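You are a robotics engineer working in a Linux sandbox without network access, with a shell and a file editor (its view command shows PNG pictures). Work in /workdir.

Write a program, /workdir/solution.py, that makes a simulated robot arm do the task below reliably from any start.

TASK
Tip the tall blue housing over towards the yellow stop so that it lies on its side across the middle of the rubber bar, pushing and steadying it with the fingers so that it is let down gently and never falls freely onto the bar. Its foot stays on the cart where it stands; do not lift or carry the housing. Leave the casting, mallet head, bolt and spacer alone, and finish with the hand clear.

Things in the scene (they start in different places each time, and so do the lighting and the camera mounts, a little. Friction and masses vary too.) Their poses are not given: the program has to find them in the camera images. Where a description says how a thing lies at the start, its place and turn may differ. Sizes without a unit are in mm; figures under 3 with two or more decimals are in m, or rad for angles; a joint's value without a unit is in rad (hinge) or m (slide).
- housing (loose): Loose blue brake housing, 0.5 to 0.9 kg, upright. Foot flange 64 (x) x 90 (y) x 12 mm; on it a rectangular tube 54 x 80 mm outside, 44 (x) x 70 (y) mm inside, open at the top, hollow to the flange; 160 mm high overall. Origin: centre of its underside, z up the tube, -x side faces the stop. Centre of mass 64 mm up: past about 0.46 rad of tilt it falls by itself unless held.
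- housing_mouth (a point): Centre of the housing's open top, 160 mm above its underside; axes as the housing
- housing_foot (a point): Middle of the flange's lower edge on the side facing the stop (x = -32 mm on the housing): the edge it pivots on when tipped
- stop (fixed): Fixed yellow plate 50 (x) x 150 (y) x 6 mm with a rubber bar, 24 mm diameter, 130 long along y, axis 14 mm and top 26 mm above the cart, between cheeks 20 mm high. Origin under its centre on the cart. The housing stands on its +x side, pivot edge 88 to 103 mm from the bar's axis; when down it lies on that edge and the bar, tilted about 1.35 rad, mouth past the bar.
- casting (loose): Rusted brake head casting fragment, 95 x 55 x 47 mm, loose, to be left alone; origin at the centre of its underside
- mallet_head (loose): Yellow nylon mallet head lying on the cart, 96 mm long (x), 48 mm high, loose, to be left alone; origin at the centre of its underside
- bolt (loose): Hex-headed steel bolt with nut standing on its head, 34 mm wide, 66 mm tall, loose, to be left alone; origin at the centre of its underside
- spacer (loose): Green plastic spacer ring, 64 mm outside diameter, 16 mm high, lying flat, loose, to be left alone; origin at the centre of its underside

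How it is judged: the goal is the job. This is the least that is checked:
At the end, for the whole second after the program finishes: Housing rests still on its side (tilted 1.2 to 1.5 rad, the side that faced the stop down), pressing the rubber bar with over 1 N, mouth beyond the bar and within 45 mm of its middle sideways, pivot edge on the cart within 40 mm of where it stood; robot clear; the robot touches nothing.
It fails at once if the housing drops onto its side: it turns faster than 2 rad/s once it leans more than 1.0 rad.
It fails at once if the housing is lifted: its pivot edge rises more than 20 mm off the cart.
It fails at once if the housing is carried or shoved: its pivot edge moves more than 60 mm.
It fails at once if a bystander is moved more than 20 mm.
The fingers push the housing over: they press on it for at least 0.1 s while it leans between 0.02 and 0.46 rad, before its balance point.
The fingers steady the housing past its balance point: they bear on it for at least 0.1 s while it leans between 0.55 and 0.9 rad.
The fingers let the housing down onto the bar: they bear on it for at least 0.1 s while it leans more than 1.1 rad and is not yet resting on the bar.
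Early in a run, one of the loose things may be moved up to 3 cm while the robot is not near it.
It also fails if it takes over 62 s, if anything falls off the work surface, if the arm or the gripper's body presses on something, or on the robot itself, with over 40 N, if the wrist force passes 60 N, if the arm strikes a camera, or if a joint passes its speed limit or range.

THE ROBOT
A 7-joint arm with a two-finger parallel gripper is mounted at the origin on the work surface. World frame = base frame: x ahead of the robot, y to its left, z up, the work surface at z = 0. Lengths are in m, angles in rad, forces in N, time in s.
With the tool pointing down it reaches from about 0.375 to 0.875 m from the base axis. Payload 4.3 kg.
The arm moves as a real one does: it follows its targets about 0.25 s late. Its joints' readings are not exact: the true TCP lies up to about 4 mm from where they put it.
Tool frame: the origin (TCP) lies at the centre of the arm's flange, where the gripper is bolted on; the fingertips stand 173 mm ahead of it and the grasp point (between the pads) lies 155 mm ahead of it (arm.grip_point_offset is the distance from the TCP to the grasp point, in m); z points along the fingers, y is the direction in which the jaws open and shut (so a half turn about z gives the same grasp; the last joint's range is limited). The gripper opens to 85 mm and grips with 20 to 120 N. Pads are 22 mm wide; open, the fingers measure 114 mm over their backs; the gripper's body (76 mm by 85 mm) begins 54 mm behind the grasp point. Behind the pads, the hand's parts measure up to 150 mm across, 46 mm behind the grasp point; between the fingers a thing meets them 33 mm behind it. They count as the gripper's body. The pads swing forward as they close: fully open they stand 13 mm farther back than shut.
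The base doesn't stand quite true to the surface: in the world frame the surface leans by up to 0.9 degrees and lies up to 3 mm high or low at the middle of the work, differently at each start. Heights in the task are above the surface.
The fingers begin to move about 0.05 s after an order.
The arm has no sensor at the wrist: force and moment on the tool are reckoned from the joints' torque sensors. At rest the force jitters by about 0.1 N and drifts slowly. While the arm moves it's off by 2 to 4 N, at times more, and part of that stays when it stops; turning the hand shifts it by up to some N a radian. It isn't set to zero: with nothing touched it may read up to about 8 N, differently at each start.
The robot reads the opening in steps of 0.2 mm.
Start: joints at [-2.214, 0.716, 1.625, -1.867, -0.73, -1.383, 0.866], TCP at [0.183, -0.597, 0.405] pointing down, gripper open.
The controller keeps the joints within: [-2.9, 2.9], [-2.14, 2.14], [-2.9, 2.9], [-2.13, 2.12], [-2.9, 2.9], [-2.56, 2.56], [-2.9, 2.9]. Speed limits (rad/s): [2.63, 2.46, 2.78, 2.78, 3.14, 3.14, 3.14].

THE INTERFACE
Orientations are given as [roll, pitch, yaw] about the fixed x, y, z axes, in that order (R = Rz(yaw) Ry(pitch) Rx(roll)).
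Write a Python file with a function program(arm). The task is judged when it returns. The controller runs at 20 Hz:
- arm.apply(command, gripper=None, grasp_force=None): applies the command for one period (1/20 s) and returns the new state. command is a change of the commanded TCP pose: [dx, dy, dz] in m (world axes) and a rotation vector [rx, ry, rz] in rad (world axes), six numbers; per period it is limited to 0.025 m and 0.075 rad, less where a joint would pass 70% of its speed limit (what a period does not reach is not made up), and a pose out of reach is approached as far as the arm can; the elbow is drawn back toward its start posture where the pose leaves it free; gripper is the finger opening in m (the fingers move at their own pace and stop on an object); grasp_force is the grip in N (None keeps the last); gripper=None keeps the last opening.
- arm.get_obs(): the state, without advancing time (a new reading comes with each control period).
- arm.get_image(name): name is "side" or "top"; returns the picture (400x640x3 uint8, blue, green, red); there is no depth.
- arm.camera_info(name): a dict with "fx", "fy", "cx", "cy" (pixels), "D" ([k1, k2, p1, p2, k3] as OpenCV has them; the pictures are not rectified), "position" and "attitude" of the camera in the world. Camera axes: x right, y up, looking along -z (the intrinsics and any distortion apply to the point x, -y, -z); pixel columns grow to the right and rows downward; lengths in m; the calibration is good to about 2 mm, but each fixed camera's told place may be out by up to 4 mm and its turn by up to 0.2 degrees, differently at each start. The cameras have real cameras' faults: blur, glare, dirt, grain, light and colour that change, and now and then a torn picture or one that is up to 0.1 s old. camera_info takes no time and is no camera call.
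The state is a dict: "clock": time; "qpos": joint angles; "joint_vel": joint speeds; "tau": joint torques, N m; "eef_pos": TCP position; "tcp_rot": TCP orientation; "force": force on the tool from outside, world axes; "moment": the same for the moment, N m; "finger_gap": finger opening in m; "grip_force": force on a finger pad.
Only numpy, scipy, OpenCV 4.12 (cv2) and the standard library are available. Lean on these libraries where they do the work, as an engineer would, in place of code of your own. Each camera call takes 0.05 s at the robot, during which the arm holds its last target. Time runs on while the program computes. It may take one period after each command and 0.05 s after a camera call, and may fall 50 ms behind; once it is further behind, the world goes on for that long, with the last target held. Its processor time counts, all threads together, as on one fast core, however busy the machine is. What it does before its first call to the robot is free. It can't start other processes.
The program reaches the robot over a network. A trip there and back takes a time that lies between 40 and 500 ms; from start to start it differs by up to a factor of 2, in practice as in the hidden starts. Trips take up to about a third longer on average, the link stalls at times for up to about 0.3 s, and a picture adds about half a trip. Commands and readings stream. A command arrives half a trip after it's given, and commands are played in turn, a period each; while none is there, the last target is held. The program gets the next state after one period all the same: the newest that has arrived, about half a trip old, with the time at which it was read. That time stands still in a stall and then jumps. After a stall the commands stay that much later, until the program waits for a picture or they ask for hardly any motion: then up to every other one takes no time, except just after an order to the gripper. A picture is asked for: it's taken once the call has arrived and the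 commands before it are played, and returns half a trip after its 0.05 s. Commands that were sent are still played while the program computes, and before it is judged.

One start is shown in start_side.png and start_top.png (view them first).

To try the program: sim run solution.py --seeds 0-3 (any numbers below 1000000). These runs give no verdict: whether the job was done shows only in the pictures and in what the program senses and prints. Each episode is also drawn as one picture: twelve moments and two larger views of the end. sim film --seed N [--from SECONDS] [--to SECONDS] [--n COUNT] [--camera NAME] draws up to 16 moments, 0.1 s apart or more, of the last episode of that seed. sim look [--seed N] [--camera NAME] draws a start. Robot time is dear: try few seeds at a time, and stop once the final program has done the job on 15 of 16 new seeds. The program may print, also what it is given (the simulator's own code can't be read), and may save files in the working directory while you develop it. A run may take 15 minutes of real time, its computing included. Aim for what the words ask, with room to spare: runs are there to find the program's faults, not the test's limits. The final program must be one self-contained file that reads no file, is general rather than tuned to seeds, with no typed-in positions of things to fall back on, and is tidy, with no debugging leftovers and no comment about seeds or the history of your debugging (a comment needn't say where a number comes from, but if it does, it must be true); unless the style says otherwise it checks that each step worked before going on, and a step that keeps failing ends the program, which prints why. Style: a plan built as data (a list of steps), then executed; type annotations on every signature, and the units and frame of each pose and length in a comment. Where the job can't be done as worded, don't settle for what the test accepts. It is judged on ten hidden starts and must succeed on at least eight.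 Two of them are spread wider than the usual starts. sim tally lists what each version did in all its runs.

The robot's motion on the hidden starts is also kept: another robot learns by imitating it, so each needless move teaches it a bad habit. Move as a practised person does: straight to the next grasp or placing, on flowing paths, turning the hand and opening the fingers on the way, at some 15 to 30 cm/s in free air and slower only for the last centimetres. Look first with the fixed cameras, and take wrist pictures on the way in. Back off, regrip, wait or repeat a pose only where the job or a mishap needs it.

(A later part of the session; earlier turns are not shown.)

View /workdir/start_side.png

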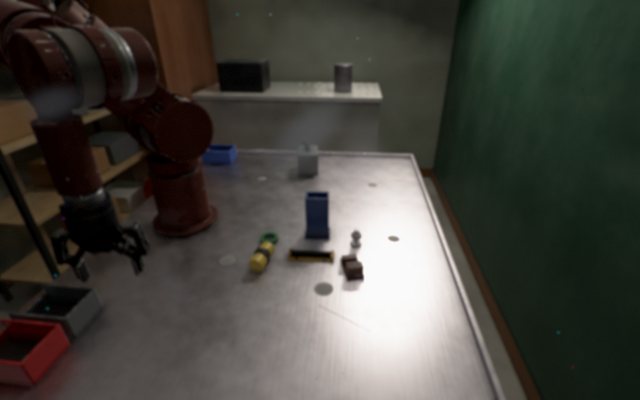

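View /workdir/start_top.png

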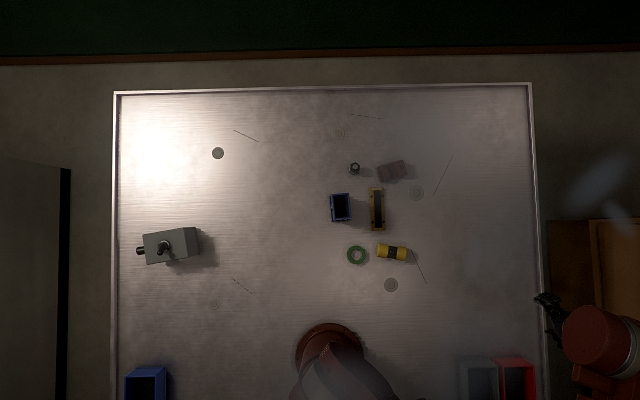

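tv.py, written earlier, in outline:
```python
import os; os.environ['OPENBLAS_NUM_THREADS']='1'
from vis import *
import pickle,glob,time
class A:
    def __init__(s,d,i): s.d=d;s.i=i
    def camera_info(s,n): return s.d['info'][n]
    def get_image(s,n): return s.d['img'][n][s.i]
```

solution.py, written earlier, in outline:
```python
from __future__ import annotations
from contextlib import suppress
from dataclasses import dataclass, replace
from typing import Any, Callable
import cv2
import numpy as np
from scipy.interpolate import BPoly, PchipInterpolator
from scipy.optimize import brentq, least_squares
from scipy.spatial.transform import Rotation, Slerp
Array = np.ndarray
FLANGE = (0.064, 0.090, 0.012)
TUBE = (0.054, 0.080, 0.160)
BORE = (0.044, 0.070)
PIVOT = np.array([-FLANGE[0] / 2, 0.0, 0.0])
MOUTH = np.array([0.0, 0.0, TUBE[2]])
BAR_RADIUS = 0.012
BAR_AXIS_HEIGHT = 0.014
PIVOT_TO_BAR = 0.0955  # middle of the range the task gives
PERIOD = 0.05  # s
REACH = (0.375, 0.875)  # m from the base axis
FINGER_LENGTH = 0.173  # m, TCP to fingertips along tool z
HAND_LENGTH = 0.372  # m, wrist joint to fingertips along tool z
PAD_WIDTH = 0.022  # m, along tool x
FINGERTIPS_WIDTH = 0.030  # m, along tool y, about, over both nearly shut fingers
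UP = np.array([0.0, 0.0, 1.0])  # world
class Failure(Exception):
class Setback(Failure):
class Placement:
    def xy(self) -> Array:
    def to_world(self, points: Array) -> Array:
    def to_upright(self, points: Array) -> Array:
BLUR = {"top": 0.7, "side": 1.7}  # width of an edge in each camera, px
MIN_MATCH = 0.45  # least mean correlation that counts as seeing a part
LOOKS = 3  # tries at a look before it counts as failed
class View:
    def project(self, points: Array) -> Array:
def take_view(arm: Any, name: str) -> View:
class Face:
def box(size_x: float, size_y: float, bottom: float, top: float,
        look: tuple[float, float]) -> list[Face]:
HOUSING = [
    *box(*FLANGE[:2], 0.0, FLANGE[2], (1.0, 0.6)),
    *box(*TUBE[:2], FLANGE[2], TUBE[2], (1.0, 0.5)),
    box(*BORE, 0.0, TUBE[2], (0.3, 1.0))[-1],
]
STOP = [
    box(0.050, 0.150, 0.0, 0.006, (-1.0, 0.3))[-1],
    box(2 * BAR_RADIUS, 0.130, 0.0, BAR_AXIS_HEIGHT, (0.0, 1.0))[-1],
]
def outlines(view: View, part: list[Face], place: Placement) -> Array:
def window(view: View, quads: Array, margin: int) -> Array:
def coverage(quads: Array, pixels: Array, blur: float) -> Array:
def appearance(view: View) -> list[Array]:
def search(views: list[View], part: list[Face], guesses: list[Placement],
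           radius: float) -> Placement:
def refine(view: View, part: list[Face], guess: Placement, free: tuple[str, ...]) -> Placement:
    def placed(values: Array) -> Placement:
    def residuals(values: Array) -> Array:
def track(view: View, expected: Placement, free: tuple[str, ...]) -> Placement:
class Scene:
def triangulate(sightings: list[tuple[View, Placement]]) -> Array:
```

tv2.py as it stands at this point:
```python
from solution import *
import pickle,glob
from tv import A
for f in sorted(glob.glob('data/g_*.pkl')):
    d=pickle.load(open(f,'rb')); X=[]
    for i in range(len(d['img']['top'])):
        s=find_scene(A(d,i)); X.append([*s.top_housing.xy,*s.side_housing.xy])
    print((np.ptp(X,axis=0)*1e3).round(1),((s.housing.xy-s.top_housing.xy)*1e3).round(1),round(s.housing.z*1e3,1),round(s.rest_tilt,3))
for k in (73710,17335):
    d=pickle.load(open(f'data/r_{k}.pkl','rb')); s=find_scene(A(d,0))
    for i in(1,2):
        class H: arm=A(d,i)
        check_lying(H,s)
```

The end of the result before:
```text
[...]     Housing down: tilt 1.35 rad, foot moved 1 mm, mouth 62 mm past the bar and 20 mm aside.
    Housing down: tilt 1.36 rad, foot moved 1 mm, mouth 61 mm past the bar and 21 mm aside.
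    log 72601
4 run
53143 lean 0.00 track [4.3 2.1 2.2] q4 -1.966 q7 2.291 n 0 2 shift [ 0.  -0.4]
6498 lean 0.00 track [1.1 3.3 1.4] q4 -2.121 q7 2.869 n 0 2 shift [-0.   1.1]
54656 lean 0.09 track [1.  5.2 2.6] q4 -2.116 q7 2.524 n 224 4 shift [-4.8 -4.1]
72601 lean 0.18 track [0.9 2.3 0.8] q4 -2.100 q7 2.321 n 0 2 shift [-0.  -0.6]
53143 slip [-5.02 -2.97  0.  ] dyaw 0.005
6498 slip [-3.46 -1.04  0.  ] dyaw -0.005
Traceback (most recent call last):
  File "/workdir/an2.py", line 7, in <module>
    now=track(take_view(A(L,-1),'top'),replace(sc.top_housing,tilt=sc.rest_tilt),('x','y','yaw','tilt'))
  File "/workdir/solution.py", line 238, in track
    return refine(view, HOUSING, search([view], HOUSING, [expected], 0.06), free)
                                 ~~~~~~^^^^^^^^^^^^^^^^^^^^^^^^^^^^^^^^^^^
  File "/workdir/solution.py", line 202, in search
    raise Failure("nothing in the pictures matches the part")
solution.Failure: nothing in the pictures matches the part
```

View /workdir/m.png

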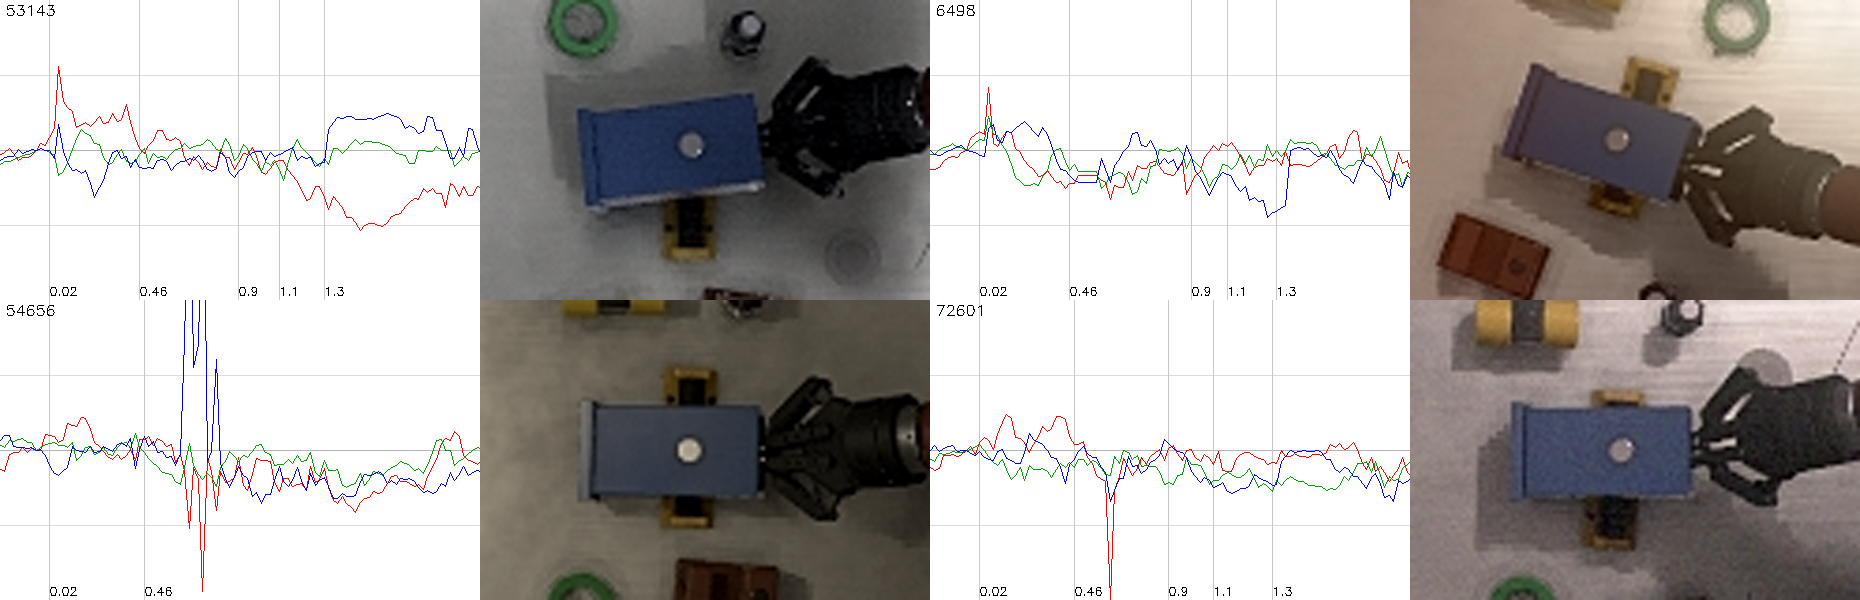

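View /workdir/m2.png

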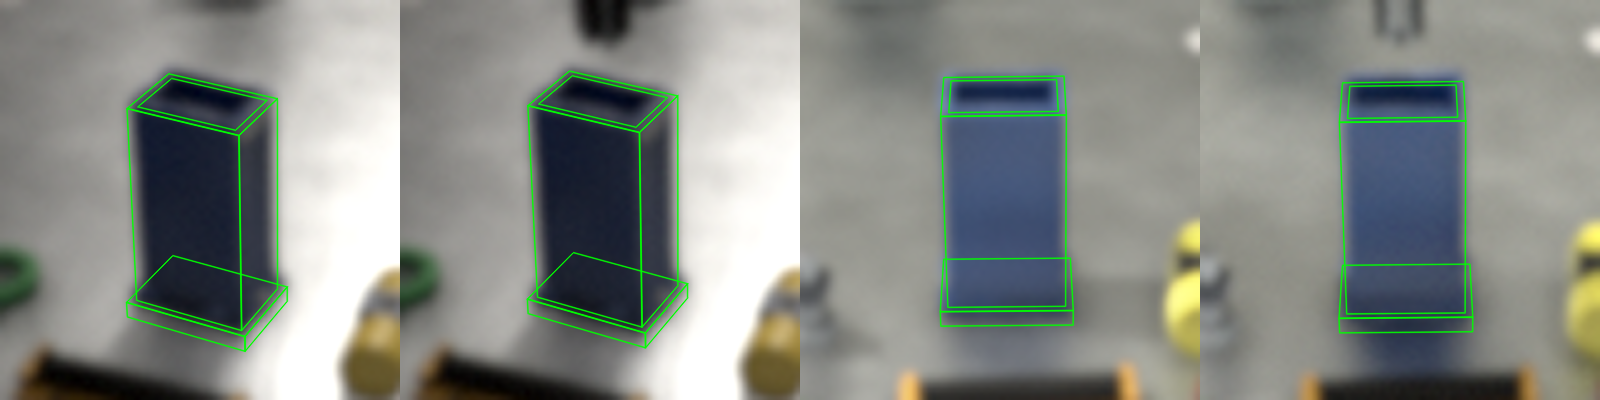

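```bash
cd /workdir; cat > an4.py <<'E'
import pickle,sys
from solution import *
from tv import A
ims=[]
np.set_printoptions(precision=2,suppress=True,linewidth=200)
for k in sys.argv[1:]:
    L=pickle.load(open(f'data/r_{k}.pkl','rb')); T=np.array([o['clock'] for o in L['obs']]); sc=find_scene(A(L,0))
    print(k,'side-top',(sc.side_housing.xy-sc.top_housing.xy)*1e3,'fused-top',(sc.housing.xy-sc.top_housing.xy)*1e3,sc.housing.z*1e3)
    for cam,j in(('side',1),('top',-1)):
        v=take_view(A(L,j),cam); t=L['it'][cam][j]-.03
        P=np.array([o['eef_pos'] for o in L['obs']]); p=np.array([np.interp(t,T,P[:,i]) for i in range(3)]); o=L['obs'][abs(T-t).argmin()]
        r=Rotation.from_euler('xyz',o['tcp_rot']); c=v.project(p+r.apply([0,0,.19])).astype(int)-48; K=5
        im=cv2.resize(v.image[c[1]:c[1]+96,c[0]:c[0]+96],None,fx=K,fy=K,interpolation=2); im=(255*(im.clip(0,255)/255)**.6).astype(np.uint8)
        for pts in ([[x,y,z] for x in(-.011,) for y,z in((-.016,.135),(-.016,.173),(.016,.173),(.016,.135))],[[.011,-.016,.173],[.011,.016,.173]]):
            q=v.project(p+r.apply(pts)); cv2.polylines(im,[np.int32((q-c+.5)*K)],True,(0,255,0))
        if cam=='side':
          for q in outlines(v,HOUSING,sc.housing)[-2:-1]: cv2.polylines(im,[np.int32((q-c+.5)*K)],True,(0,0,255))
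        cv2.putText(im,k,(5,15),0,.5,(0,0,255)); ims.append(im)
while len(ims)%4: ims.append(ims[0]*0)
cv2.imwrite('m.png',np.vstack([np.hstack(ims[i:i+4]) for i in range(0,len(ims),4)]))
L=pickle.load(open(f'data/r_54656.pkl','rb')); sc=find_scene(A(L,0)); Rz=Rotation.from_euler('z',-sc.housing.yaw)
O=[o for o in L['obs'] if 4.6<o['clock']<8.2]
for o in O:
    r=Rotation.from_euler('xyz',o['tcp_rot']); print('%.2f'%o['clock'],sc.housing.to_upright(o['eef_pos']+r.apply([0,0,.173]))*1e3,Rz.apply(r.apply([0,0,1])),Rz.apply(o['force']-O[0]['force']),Rz.apply(o['moment']-O[0]['moment']),o['finger_gap'],o['grip_force'])
E
python3 an4.py 54656 53143 72601 6498
```

View /workdir/m.png

```text
54656 side-top [  8.62 -31.37] fused-top [ 3.08 -3.81] -3.334882766472383
53143 side-top [-0.13 -0.85] fused-top [-0.05 -0.13] -0.09024960189106535
72601 side-top [3.54 6.49] fused-top [2.09 1.3 ] 0.6248798897329766
6498 side-top [-5.76  1.97] fused-top [-2.92  0.1 ] 0.3313075205314403
4.65 [ -0.78   0.18 177.35] [-0.    0.09 -1.  ] [0. 0. 0.] [0. 0. 0.] 0.0029639999999999996 0.0
4.70 [ -0.78   0.5  174.26] [-0.    0.09 -1.  ] [ 0.41  0.37 -0.1 ] [ 0.03 -0.02  0.09] 0.0029639999999999996 0.0
4.75 [ -0.69   0.81 171.09] [-0.    0.09 -1.  ] [0.08 0.28 0.28] [ 0.02 -0.07  0.07] 0.0029639999999999996 0.0
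4.79 [ -0.53   1.02 168.47] [-0.    0.09 -1.  ] [ 0.21 -0.16  0.57] [-0.01 -0.12 -0.01] 0.0029639999999999996 0.0
4.85 [ -0.31   1.12 164.93] [-0.    0.09 -1.  ] [ 0.13 -0.7   0.82] [-0.03 -0.15 -0.09] 0.0029639999999999996 0.0
4.90 [ -0.12   1.1  162.02] [-0.    0.09 -1.  ] [ 0.81 -0.45  0.73] [-0.02 -0.2  -0.03] 0.0029639999999999996 0.0
4.95 [ -0.05   1.07 159.28] [-0.    0.09 -1.  ] [ 0.7  -0.53  1.74] [-0.02 -0.31 -0.03] 0.0029639999999999996 0.0
5.00 [ -0.08   1.09 156.85] [-0.    0.09 -1.  ] [ 0.55 -0.64  2.09] [-0.04 -0.38 -0.04] 0.0029639999999999996 0.0
5.05 [ -0.21   1.24 154.91] [-0.    0.09 -1.  ] [ 1.71 -0.17  2.12] [-0.02 -0.42  0.01] 0.0029639999999999996 0.0
5.10 [ -0.26   1.34 153.6 ] [-0.    0.09 -1.  ] [ 1.79 -0.24  1.38] [-0.02 -0.32  0.01] 0.0029639999999999996 0.0
5.15 [ -0.23   1.35 152.85] [-0.    0.09 -1.  ] [ 1.82 -0.14  1.3 ] [-0.01 -0.3   0.02] 0.0029639999999999996 0.0
5.20 [ -0.1    1.17 152.56] [-0.    0.09 -1.  ] [ 2.15 -0.08  1.32] [-0.   -0.31  0.04] 0.0029639999999999996 0.0
5.25 [ -0.06   0.91 152.44] [-0.    0.09 -1.  ] [ 1.84 -0.29  1.23] [-0.01 -0.27  0.02] 0.0029639999999999996 0.0
5.30 [ -0.09   0.7  152.3 ] [-0.    0.09 -1.  ] [ 2.08 -0.31  1.31] [-0.02 -0.28  0.  ] 0.0029639999999999996 0.0
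5.35 [ -0.42   0.66 152.  ] [ 0.    0.09 -1.  ] [ 1.98 -0.82  1.12] [-0.03 -0.26 -0.05] 0.0029639999999999996 0.0
5.39 [ -0.97   0.77 151.6 ] [ 0.    0.09 -1.  ] [ 1.92 -0.66  1.14] [-0.02 -0.25 -0.04] 0.0029639999999999996 0.0
5.45 [ -2.28   1.03 150.77] [ 0.    0.09 -1.  ] [ 2.99 -0.46  0.73] [-0.01 -0.23 -0.03] 0.0029639999999999996 0.0
5.50 [ -4.2    1.22 149.93] [ 0.    0.09 -1.  ] [ 2.96 -0.37  0.08] [-0.   -0.15 -0.02] 0.0029639999999999996 0.0
5.55 [ -6.97   1.26 149.11] [ 0.    0.09 -1.  ] [ 2.89 -0.34 -0.44] [-0.   -0.07 -0.02] 0.0029639999999999996 0.0
5.60 [-10.47   1.12 148.45] [-0.    0.09 -1.  ] [ 2.51 -0.54 -0.55] [-0.   -0.07 -0.02] 0.0029639999999999996 0.0
5.64 [-13.82   0.91 148.01] [-0.    0.09 -1.  ] [ 2.69 -0.54 -0.27] [-0.01 -0.09 -0.04] 0.0029639999999999996 0.0
5.70 [-18.58   0.43 147.53] [-0.    0.09 -1.  ] [ 3.76 -0.64 -0.01] [ 0.07 -0.17 -0.07] 0.0029639999999999996 0.7022141406150695
5.75 [-22.58  -0.02 147.19] [-0.    0.09 -1.  ] [ 3.59 -0.3   1.33] [ 0.07 -0.34 -0.07] 0.0029639999999999996 0.8580728166271001
5.80 [-26.42  -0.31 146.81] [-0.    0.09 -1.  ] [ 3.55 -1.52  1.12] [-0.01 -0.31 -0.17] 0.0029639999999999996 0.8149197301827371
5.85 [-29.91  -0.26 146.34] [-0.    0.09 -1.  ] [ 4.12 -1.19  1.04] [-0.02 -0.31 -0.12] 0.0029639999999999996 0.8189499517902732
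5.90 [-33.14  -0.02 145.74] [-0.    0.09 -1.  ] [ 4.11 -0.68  0.98] [ 0.   -0.29 -0.07] 0.0029639999999999996 0.828152020694688
5.95 [-36.31   0.19 145.03] [-0.    0.09 -1.  ] [ 3.37 -0.6   1.35] [ 0.01 -0.31 -0.07] 0.0029639999999999996 0.828825396602042
6.00 [-39.36   0.48 144.22] [-0.    0.09 -1.  ] [ 2.48 -1.11  0.99] [-0.02 -0.24 -0.14] 0.0029639999999999996 0.8216718421317637
6.05 [-42.25   0.87 143.31] [-0.01  0.09 -1.  ] [ 2.19 -0.97  1.05] [-0.01 -0.25 -0.11] 0.0029639999999999996 0.8309855964034796
6.10 [-45.05   1.31 142.35] [-0.01  0.09 -1.  ] [ 1.88 -0.67  1.37] [-0.01 -0.29 -0.08] 0.0029639999999999996 0.8367752633057535
6.15 [-47.74   1.7  141.37] [-0.01  0.09 -1.  ] [ 1.47 -1.11  1.17] [-0.01 -0.27 -0.19] 0.0029639999999999996 0.8708251523785293
6.20 [-50.51   1.89 140.43] [-0.01  0.09 -1.  ] [ 1.35 -1.18  1.04] [ 0.01 -0.23 -0.21] 0.0029639999999999996 0.8825278258882463
6.25 [-53.37   1.77 139.55] [-0.01  0.09 -1.  ] [ 1.71 -0.68  1.47] [ 0.06 -0.3  -0.14] 0.0029639999999999996 0.9057945816311985
6.29 [-55.96   1.39 138.91] [-0.01  0.09 -1.  ] [ 1.32 -0.41  1.65] [ 0.08 -0.33 -0.13] 0.0029639999999999996 0.9256538981571794
6.35 [-60.     0.35 138.13] [-0.    0.09 -1.  ] [ 1.6  -0.31  1.34] [ 0.08 -0.3  -0.09] 0.0029639999999999996 0.9241618093801662
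6.40 [-63.45  -0.4  137.64] [ 0.    0.09 -1.  ] [ 1.99 -0.75  1.86] [-0.   -0.38 -0.08] 0.0029639999999999996 0.9138925434672274
6.45 [-66.79  -0.43 137.24] [ 0.01  0.09 -1.  ] [ 1.29  0.28 -0.08] [ 0.02 -0.08  0.07] 0.0029639999999999996 0.5027580860769376
6.50 [-70.67  -0.07 136.83] [ 0.02  0.09 -1.  ] [ 2.69 -0.65  1.18] [-0.03 -0.29 -0.07] 0.0029639999999999996 0.9467115186271258
6.55 [-74.88   0.3  136.33] [ 0.03  0.09 -1.  ] [ 2.66 -0.96  2.03] [-0.02 -0.4  -0.1 ] 0.0029639999999999996 0.8988716595922597
6.60 [-78.89   0.59 135.77] [ 0.05  0.09 -0.99] [ 2.88 -1.39  1.37] [-0.01 -0.31 -0.16] 0.0029639999999999996 0.8674483804497868
6.65 [-82.32   0.85 135.14] [ 0.06  0.09 -0.99] [ 2.28 -1.72  1.66] [-0.03 -0.26 -0.2 ] 0.0029639999999999996 0.7475062133744359
6.70 [-85.21   1.34 134.35] [ 0.07  0.09 -0.99] [ 2.75 -1.92  0.93] [-0.04 -0.16 -0.23] 0.0029639999999999996 0.7700477773323655
6.75 [-87.88   1.99 133.46] [ 0.09  0.09 -0.99] [ 2.58 -2.32  1.03] [-0.11 -0.16 -0.26] 0.0029639999999999996 0.6138110719621181
6.80 [-90.51   2.85 132.43] [ 0.1   0.09 -0.99] [ 2.22 -2.37  0.65] [-0.14 -0.12 -0.24] 0.0029639999999999996 0.7618469232693315
6.85 [-93.2    3.97 131.2 ] [ 0.12  0.09 -0.99] [ 2.35 -2.46  0.67] [-0.16 -0.12 -0.23] 0.0029639999999999996 0.7365579809993505
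6.90 [-95.94   5.12 129.9 ] [ 0.14  0.1  -0.99] [ 1.15 -2.9   0.06] [-0.13  0.01 -0.34] 0.0029639999999999996 0.6929666467476636
6.95 [-98.7    5.86 128.66] [ 0.16  0.1  -0.98] [ 1.71 -3.11  0.91] [-0.1  -0.08 -0.41] 0.0029639999999999996 0.6375458810362034
7.00 [-101.41    6.14  127.51] [ 0.17  0.1  -0.98] [ 0.57 -1.96  8.35] [-0.11 -0.09 -0.22] 0.0029639999999999996 0.6893302508797206
7.05 [-104.13    5.72  126.57] [ 0.19  0.1  -0.98] [-3.26 -0.37 44.35] [ 0.27 -0.17 -0.11] 0.0029639999999999996 1.2298235067282803
7.10 [-106.84    5.21  125.59] [ 0.21  0.1  -0.97] [ 0.8  -1.84  6.62] [ 0.14 -0.01 -0.18] 0.0029639999999999996 0.0
7.15 [-109.32    5.08  124.28] [ 0.23  0.1  -0.97] [ 0.03 -2.48  8.15] [-0.07  0.02 -0.22] 0.0029639999999999996 0.0
7.20 [-111.8     4.82  122.87] [ 0.25  0.09 -0.96] [-7.43 -2.79 45.27] [ 0.09  0.18 -0.29] 0.0029639999999999996 0.0
7.25 [-113.98    4.56  121.32] [ 0.27  0.09 -0.96] [ 1.46 -2.37  0.35] [-0.04 -0.01 -0.28] 0.0029639999999999996 0.0
7.30 [-115.63    4.57  119.87] [ 0.29  0.09 -0.95] [ 0.57 -2.67  1.05] [-0.06  0.05 -0.33] 0.0029639999999999996 0.0
7.35 [-116.39    4.67  118.9 ] [ 0.3   0.09 -0.95] [-2.05 -3.28  7.16] [-0.25  0.22 -0.42] 0.0029639999999999996 0.0
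7.39 [-115.85    4.53  118.95] [ 0.3   0.09 -0.95] [ 0.53 -2.    0.22] [ 0.03  0.15 -0.31] 0.0029639999999999996 0.0
7.45 [-113.57    3.95  120.19] [ 0.29  0.09 -0.95] [-0.22 -1.6  -0.78] [ 0.02  0.22 -0.24] 0.0029639999999999996 0.0
7.50 [-110.51    2.93  122.15] [ 0.28  0.09 -0.96] [-0.11 -0.95 -1.4 ] [ 0.02  0.25 -0.17] 0.0029639999999999996 0.0
7.55 [-107.34    1.03  124.58] [ 0.26  0.09 -0.96] [ 0.13 -1.24 -0.74] [ 0.    0.15 -0.16] 0.0029639999999999996 0.0
7.60 [-104.55   -0.88  127.03] [ 0.24  0.09 -0.97] [ 1.46 -1.61  0.03] [-0.04 -0.09 -0.17] 0.0029639999999999996 0.0
7.65 [-102.05   -1.87  129.18] [ 0.22  0.09 -0.97] [-0.42 -1.21 -0.59] [-0.02  0.19 -0.12] 0.0029639999999999996 0.1386934473151948
7.70 [-99.35  -2.07 130.88] [ 0.2   0.09 -0.98] [-0.72 -1.3  -0.76] [-0.02  0.08 -0.16] 0.0029639999999999996 0.3112853165657725
7.75 [-96.49  -1.85 132.19] [ 0.18  0.09 -0.98] [ 0.34 -0.9  -1.99] [-0.01  0.13 -0.15] 0.0029639999999999996 0.5089954297727672
7.80 [-93.49  -1.69 133.2 ] [ 0.16  0.09 -0.98] [ 1.38 -0.49 -1.73] [ 0.    0.02 -0.09] 0.0029639999999999996 0.5872103120974259
7.84 [-90.9   -1.75 133.88] [ 0.15  0.09 -0.99] [ 1.26 -0.43 -2.44] [ 0.04  0.09 -0.11] 0.0029639999999999996 0.6166893020485986
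7.90 [-87.16  -2.16 134.7 ] [ 0.13  0.08 -0.99] [ 1.26 -1.   -1.87] [ 0.06 -0.01 -0.22] 0.0029639999999999996 0.6605789206832924
7.95 [-83.85  -2.75 135.31] [ 0.11  0.08 -0.99] [ 1.2  -1.11 -1.85] [ 0.09 -0.01 -0.25] 0.0029639999999999996 0.6947245454352924
8.00 [-80.52  -3.37 135.87] [ 0.1   0.08 -0.99] [-0.16 -1.84 -0.91] [-0.03  0.18 -0.22] 0.0029639999999999996 0.0
8.05 [-77.59  -3.52 136.42] [ 0.08  0.08 -0.99] [-0.77 -1.76  0.04] [-0.04  0.06 -0.23] 0.0029639999999999996 0.0
8.10 [-74.87  -3.34 136.96] [ 0.07  0.08 -0.99] [ 0.1  -1.82 -0.97] [-0.03  0.17 -0.23] 0.0029639999999999996 0.0
8.15 [-72.08  -3.18 137.53] [ 0.06  0.08 -1.  ] [ 0.08 -1.47 -1.29] [-0.02  0.22 -0.19] 0.0029639999999999996 0.0
```

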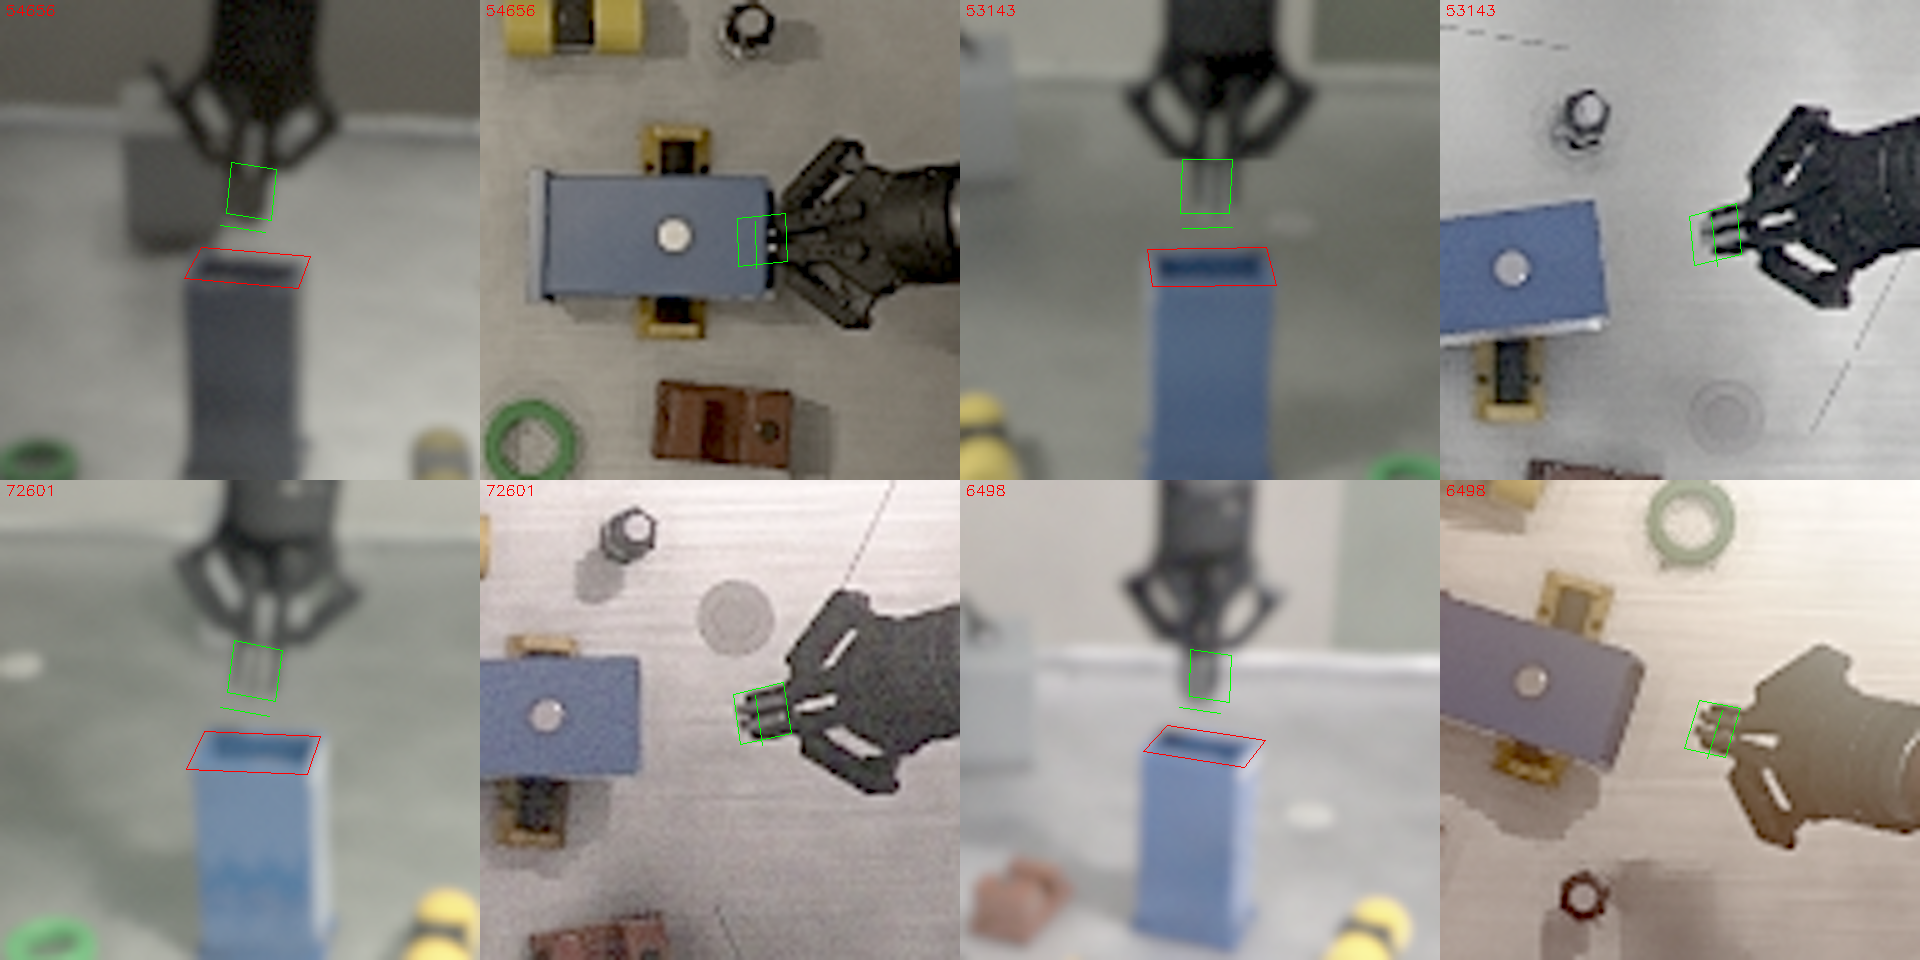

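```bash
cd /workdir; p=$(sim film --seed 24 --from 5.3 --to 7.5 --n 12 | awk '{print $2}'); python3 - $p <<'E'
import cv2,sys,numpy as np,pickle
im=cv2.imread(sys.argv[1]);print(im.shape)
T=[cv2.resize(im[r*225+85:r*225+165,c*300+112:c*300+192],None,fx=6,fy=6,interpolation=2) for r in range(3) for c in range(4)]
cv2.imwrite('m.png',(255*(np.vstack([np.hstack(T[i:i+4]) for i in(0,4,8)])/255)**.7).astype(np.uint8))
for k in (53143,72601,6498,73710,63868):
    L=pickle.load(open(f'data/r_{k}.pkl','rb')); print(k,' '.join('%.1f'%o['grip_force'] for o in L['obs'][-112:-10:2]))
L=pickle.load(open(f'data/r_54656.pkl','rb')); print(' '.join('%.1f/%.0f'%(o['grip_force'],o['force'][2]) for o in L['obs'][-112:-10:2]))
for k in (72601,):
    L=pickle.load(open(f'data/r_{k}.pkl','rb')); O=L['obs'][-112:]; i=np.argmin([o['force'][1] for o in O])
    for o in O[i-2:i+3]: print(o['force'].round(1),o['moment'].round(2))
E
```

View /workdir/m.png

```text
(675, 1200, 3)
53143 0.0 0.0 0.0 0.0 0.0 0.0 0.0 1.2 0.7 0.6 0.6 0.5 0.5 0.4 0.3 0.2 0.0 0.0 0.0 0.0 0.1 0.3 0.3 0.4 0.4 0.5 0.5 0.6 0.6 0.7 0.7 0.7 0.8 0.8 0.8 0.9 0.9 0.2 0.0 0.0 0.0 0.0 0.0 0.0 0.0 0.0 0.0 0.0 0.0 0.0 0.0
72601 0.0 0.0 0.0 0.0 0.0 0.0 0.0 0.0 0.8 0.7 0.6 0.6 0.5 0.4 0.4 0.2 0.0 0.1 0.0 0.0 2.9 0.3 0.4 0.4 0.5 0.5 0.6 0.6 0.7 0.7 0.8 0.8 0.9 0.9 1.0 1.0 1.1 1.1 1.1 0.4 0.0 0.0 0.0 0.0 0.0 0.0 0.0 0.0 0.0 0.0 0.0
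6498 0.0 0.0 0.0 0.0 0.0 0.0 0.0 0.9 0.8 0.8 0.7 0.6 0.5 0.5 0.3 0.2 0.1 0.1 0.1 0.0 0.7 0.3 0.2 0.3 0.4 0.4 0.5 0.6 0.6 0.8 0.8 0.9 0.9 1.0 1.1 1.1 1.2 1.2 1.2 1.2 0.0 0.0 0.0 0.0 0.0 0.0 0.0 0.0 0.0 0.0 0.0
73710 0.0 0.0 0.0 0.0 0.0 0.0 0.0 0.0 0.0 0.0 0.0 0.0 0.7 0.7 0.6 0.5 0.4 0.3 0.2 0.1 0.0 0.0 0.0 0.0 0.0 0.0 0.0 0.0 0.0 0.0 0.0 0.0 0.0 1.6 1.5 1.5 1.5 0.0 0.0 0.0 0.0 0.0 0.0 0.0 0.0 0.0 0.0 0.0 0.0 0.0 0.0
63868 0.0 0.0 0.0 0.0 0.0 0.0 0.0 0.0 0.0 0.0 0.0 0.9 0.7 0.6 0.6 0.5 0.4 0.2 0.1 0.0 0.0 0.0 0.0 0.0 0.0 0.4 0.5 0.6 0.7 0.7 0.8 0.8 0.9 0.9 1.0 1.0 1.0 0.0 0.0 0.0 0.2 0.1 0.1 0.4 0.2 0.0 0.0 0.0 0.0 0.0 0.0
0.0/2 0.0/2 0.0/3 0.0/2 0.0/2 0.0/2 0.0/1 0.0/1 0.8/2 0.8/2 0.7/2 0.6/2 0.6/3 0.5/2 0.4/1 0.2/0 0.1/1 0.0/1 0.0/1 0.0/1 0.1/2 0.3/1 0.4/2 0.5/3 0.5/1 0.5/1 0.6/1 0.7/1 0.7/0 0.8/0 0.8/-0 0.9/0 0.9/-0 1.0/-1 1.1/1 1.1/0 1.2/-1 1.1/-1 1.1/-2 1.2/-2 0.0/1 0.0/0 0.0/1 0.0/1 0.0/0 0.0/-0 0.0/1 0.0/1 0.0/2 0.0/1 0.0/-0
[-0.3 -1.1  0.2] [ 0.06 -0.16  0.04]
[ 0.1 -1.3 -0.2] [ 0.09 -0.11  0.06]
[ -0.3 -10.5  -2.2] [-1.11 -0.16  0.27]
[-1.1 -1.9 -1.4] [-0.17 -0.29  0.04]
[-0.6 -0.9 -0.6] [-0.18 -0.23  0.02]
```

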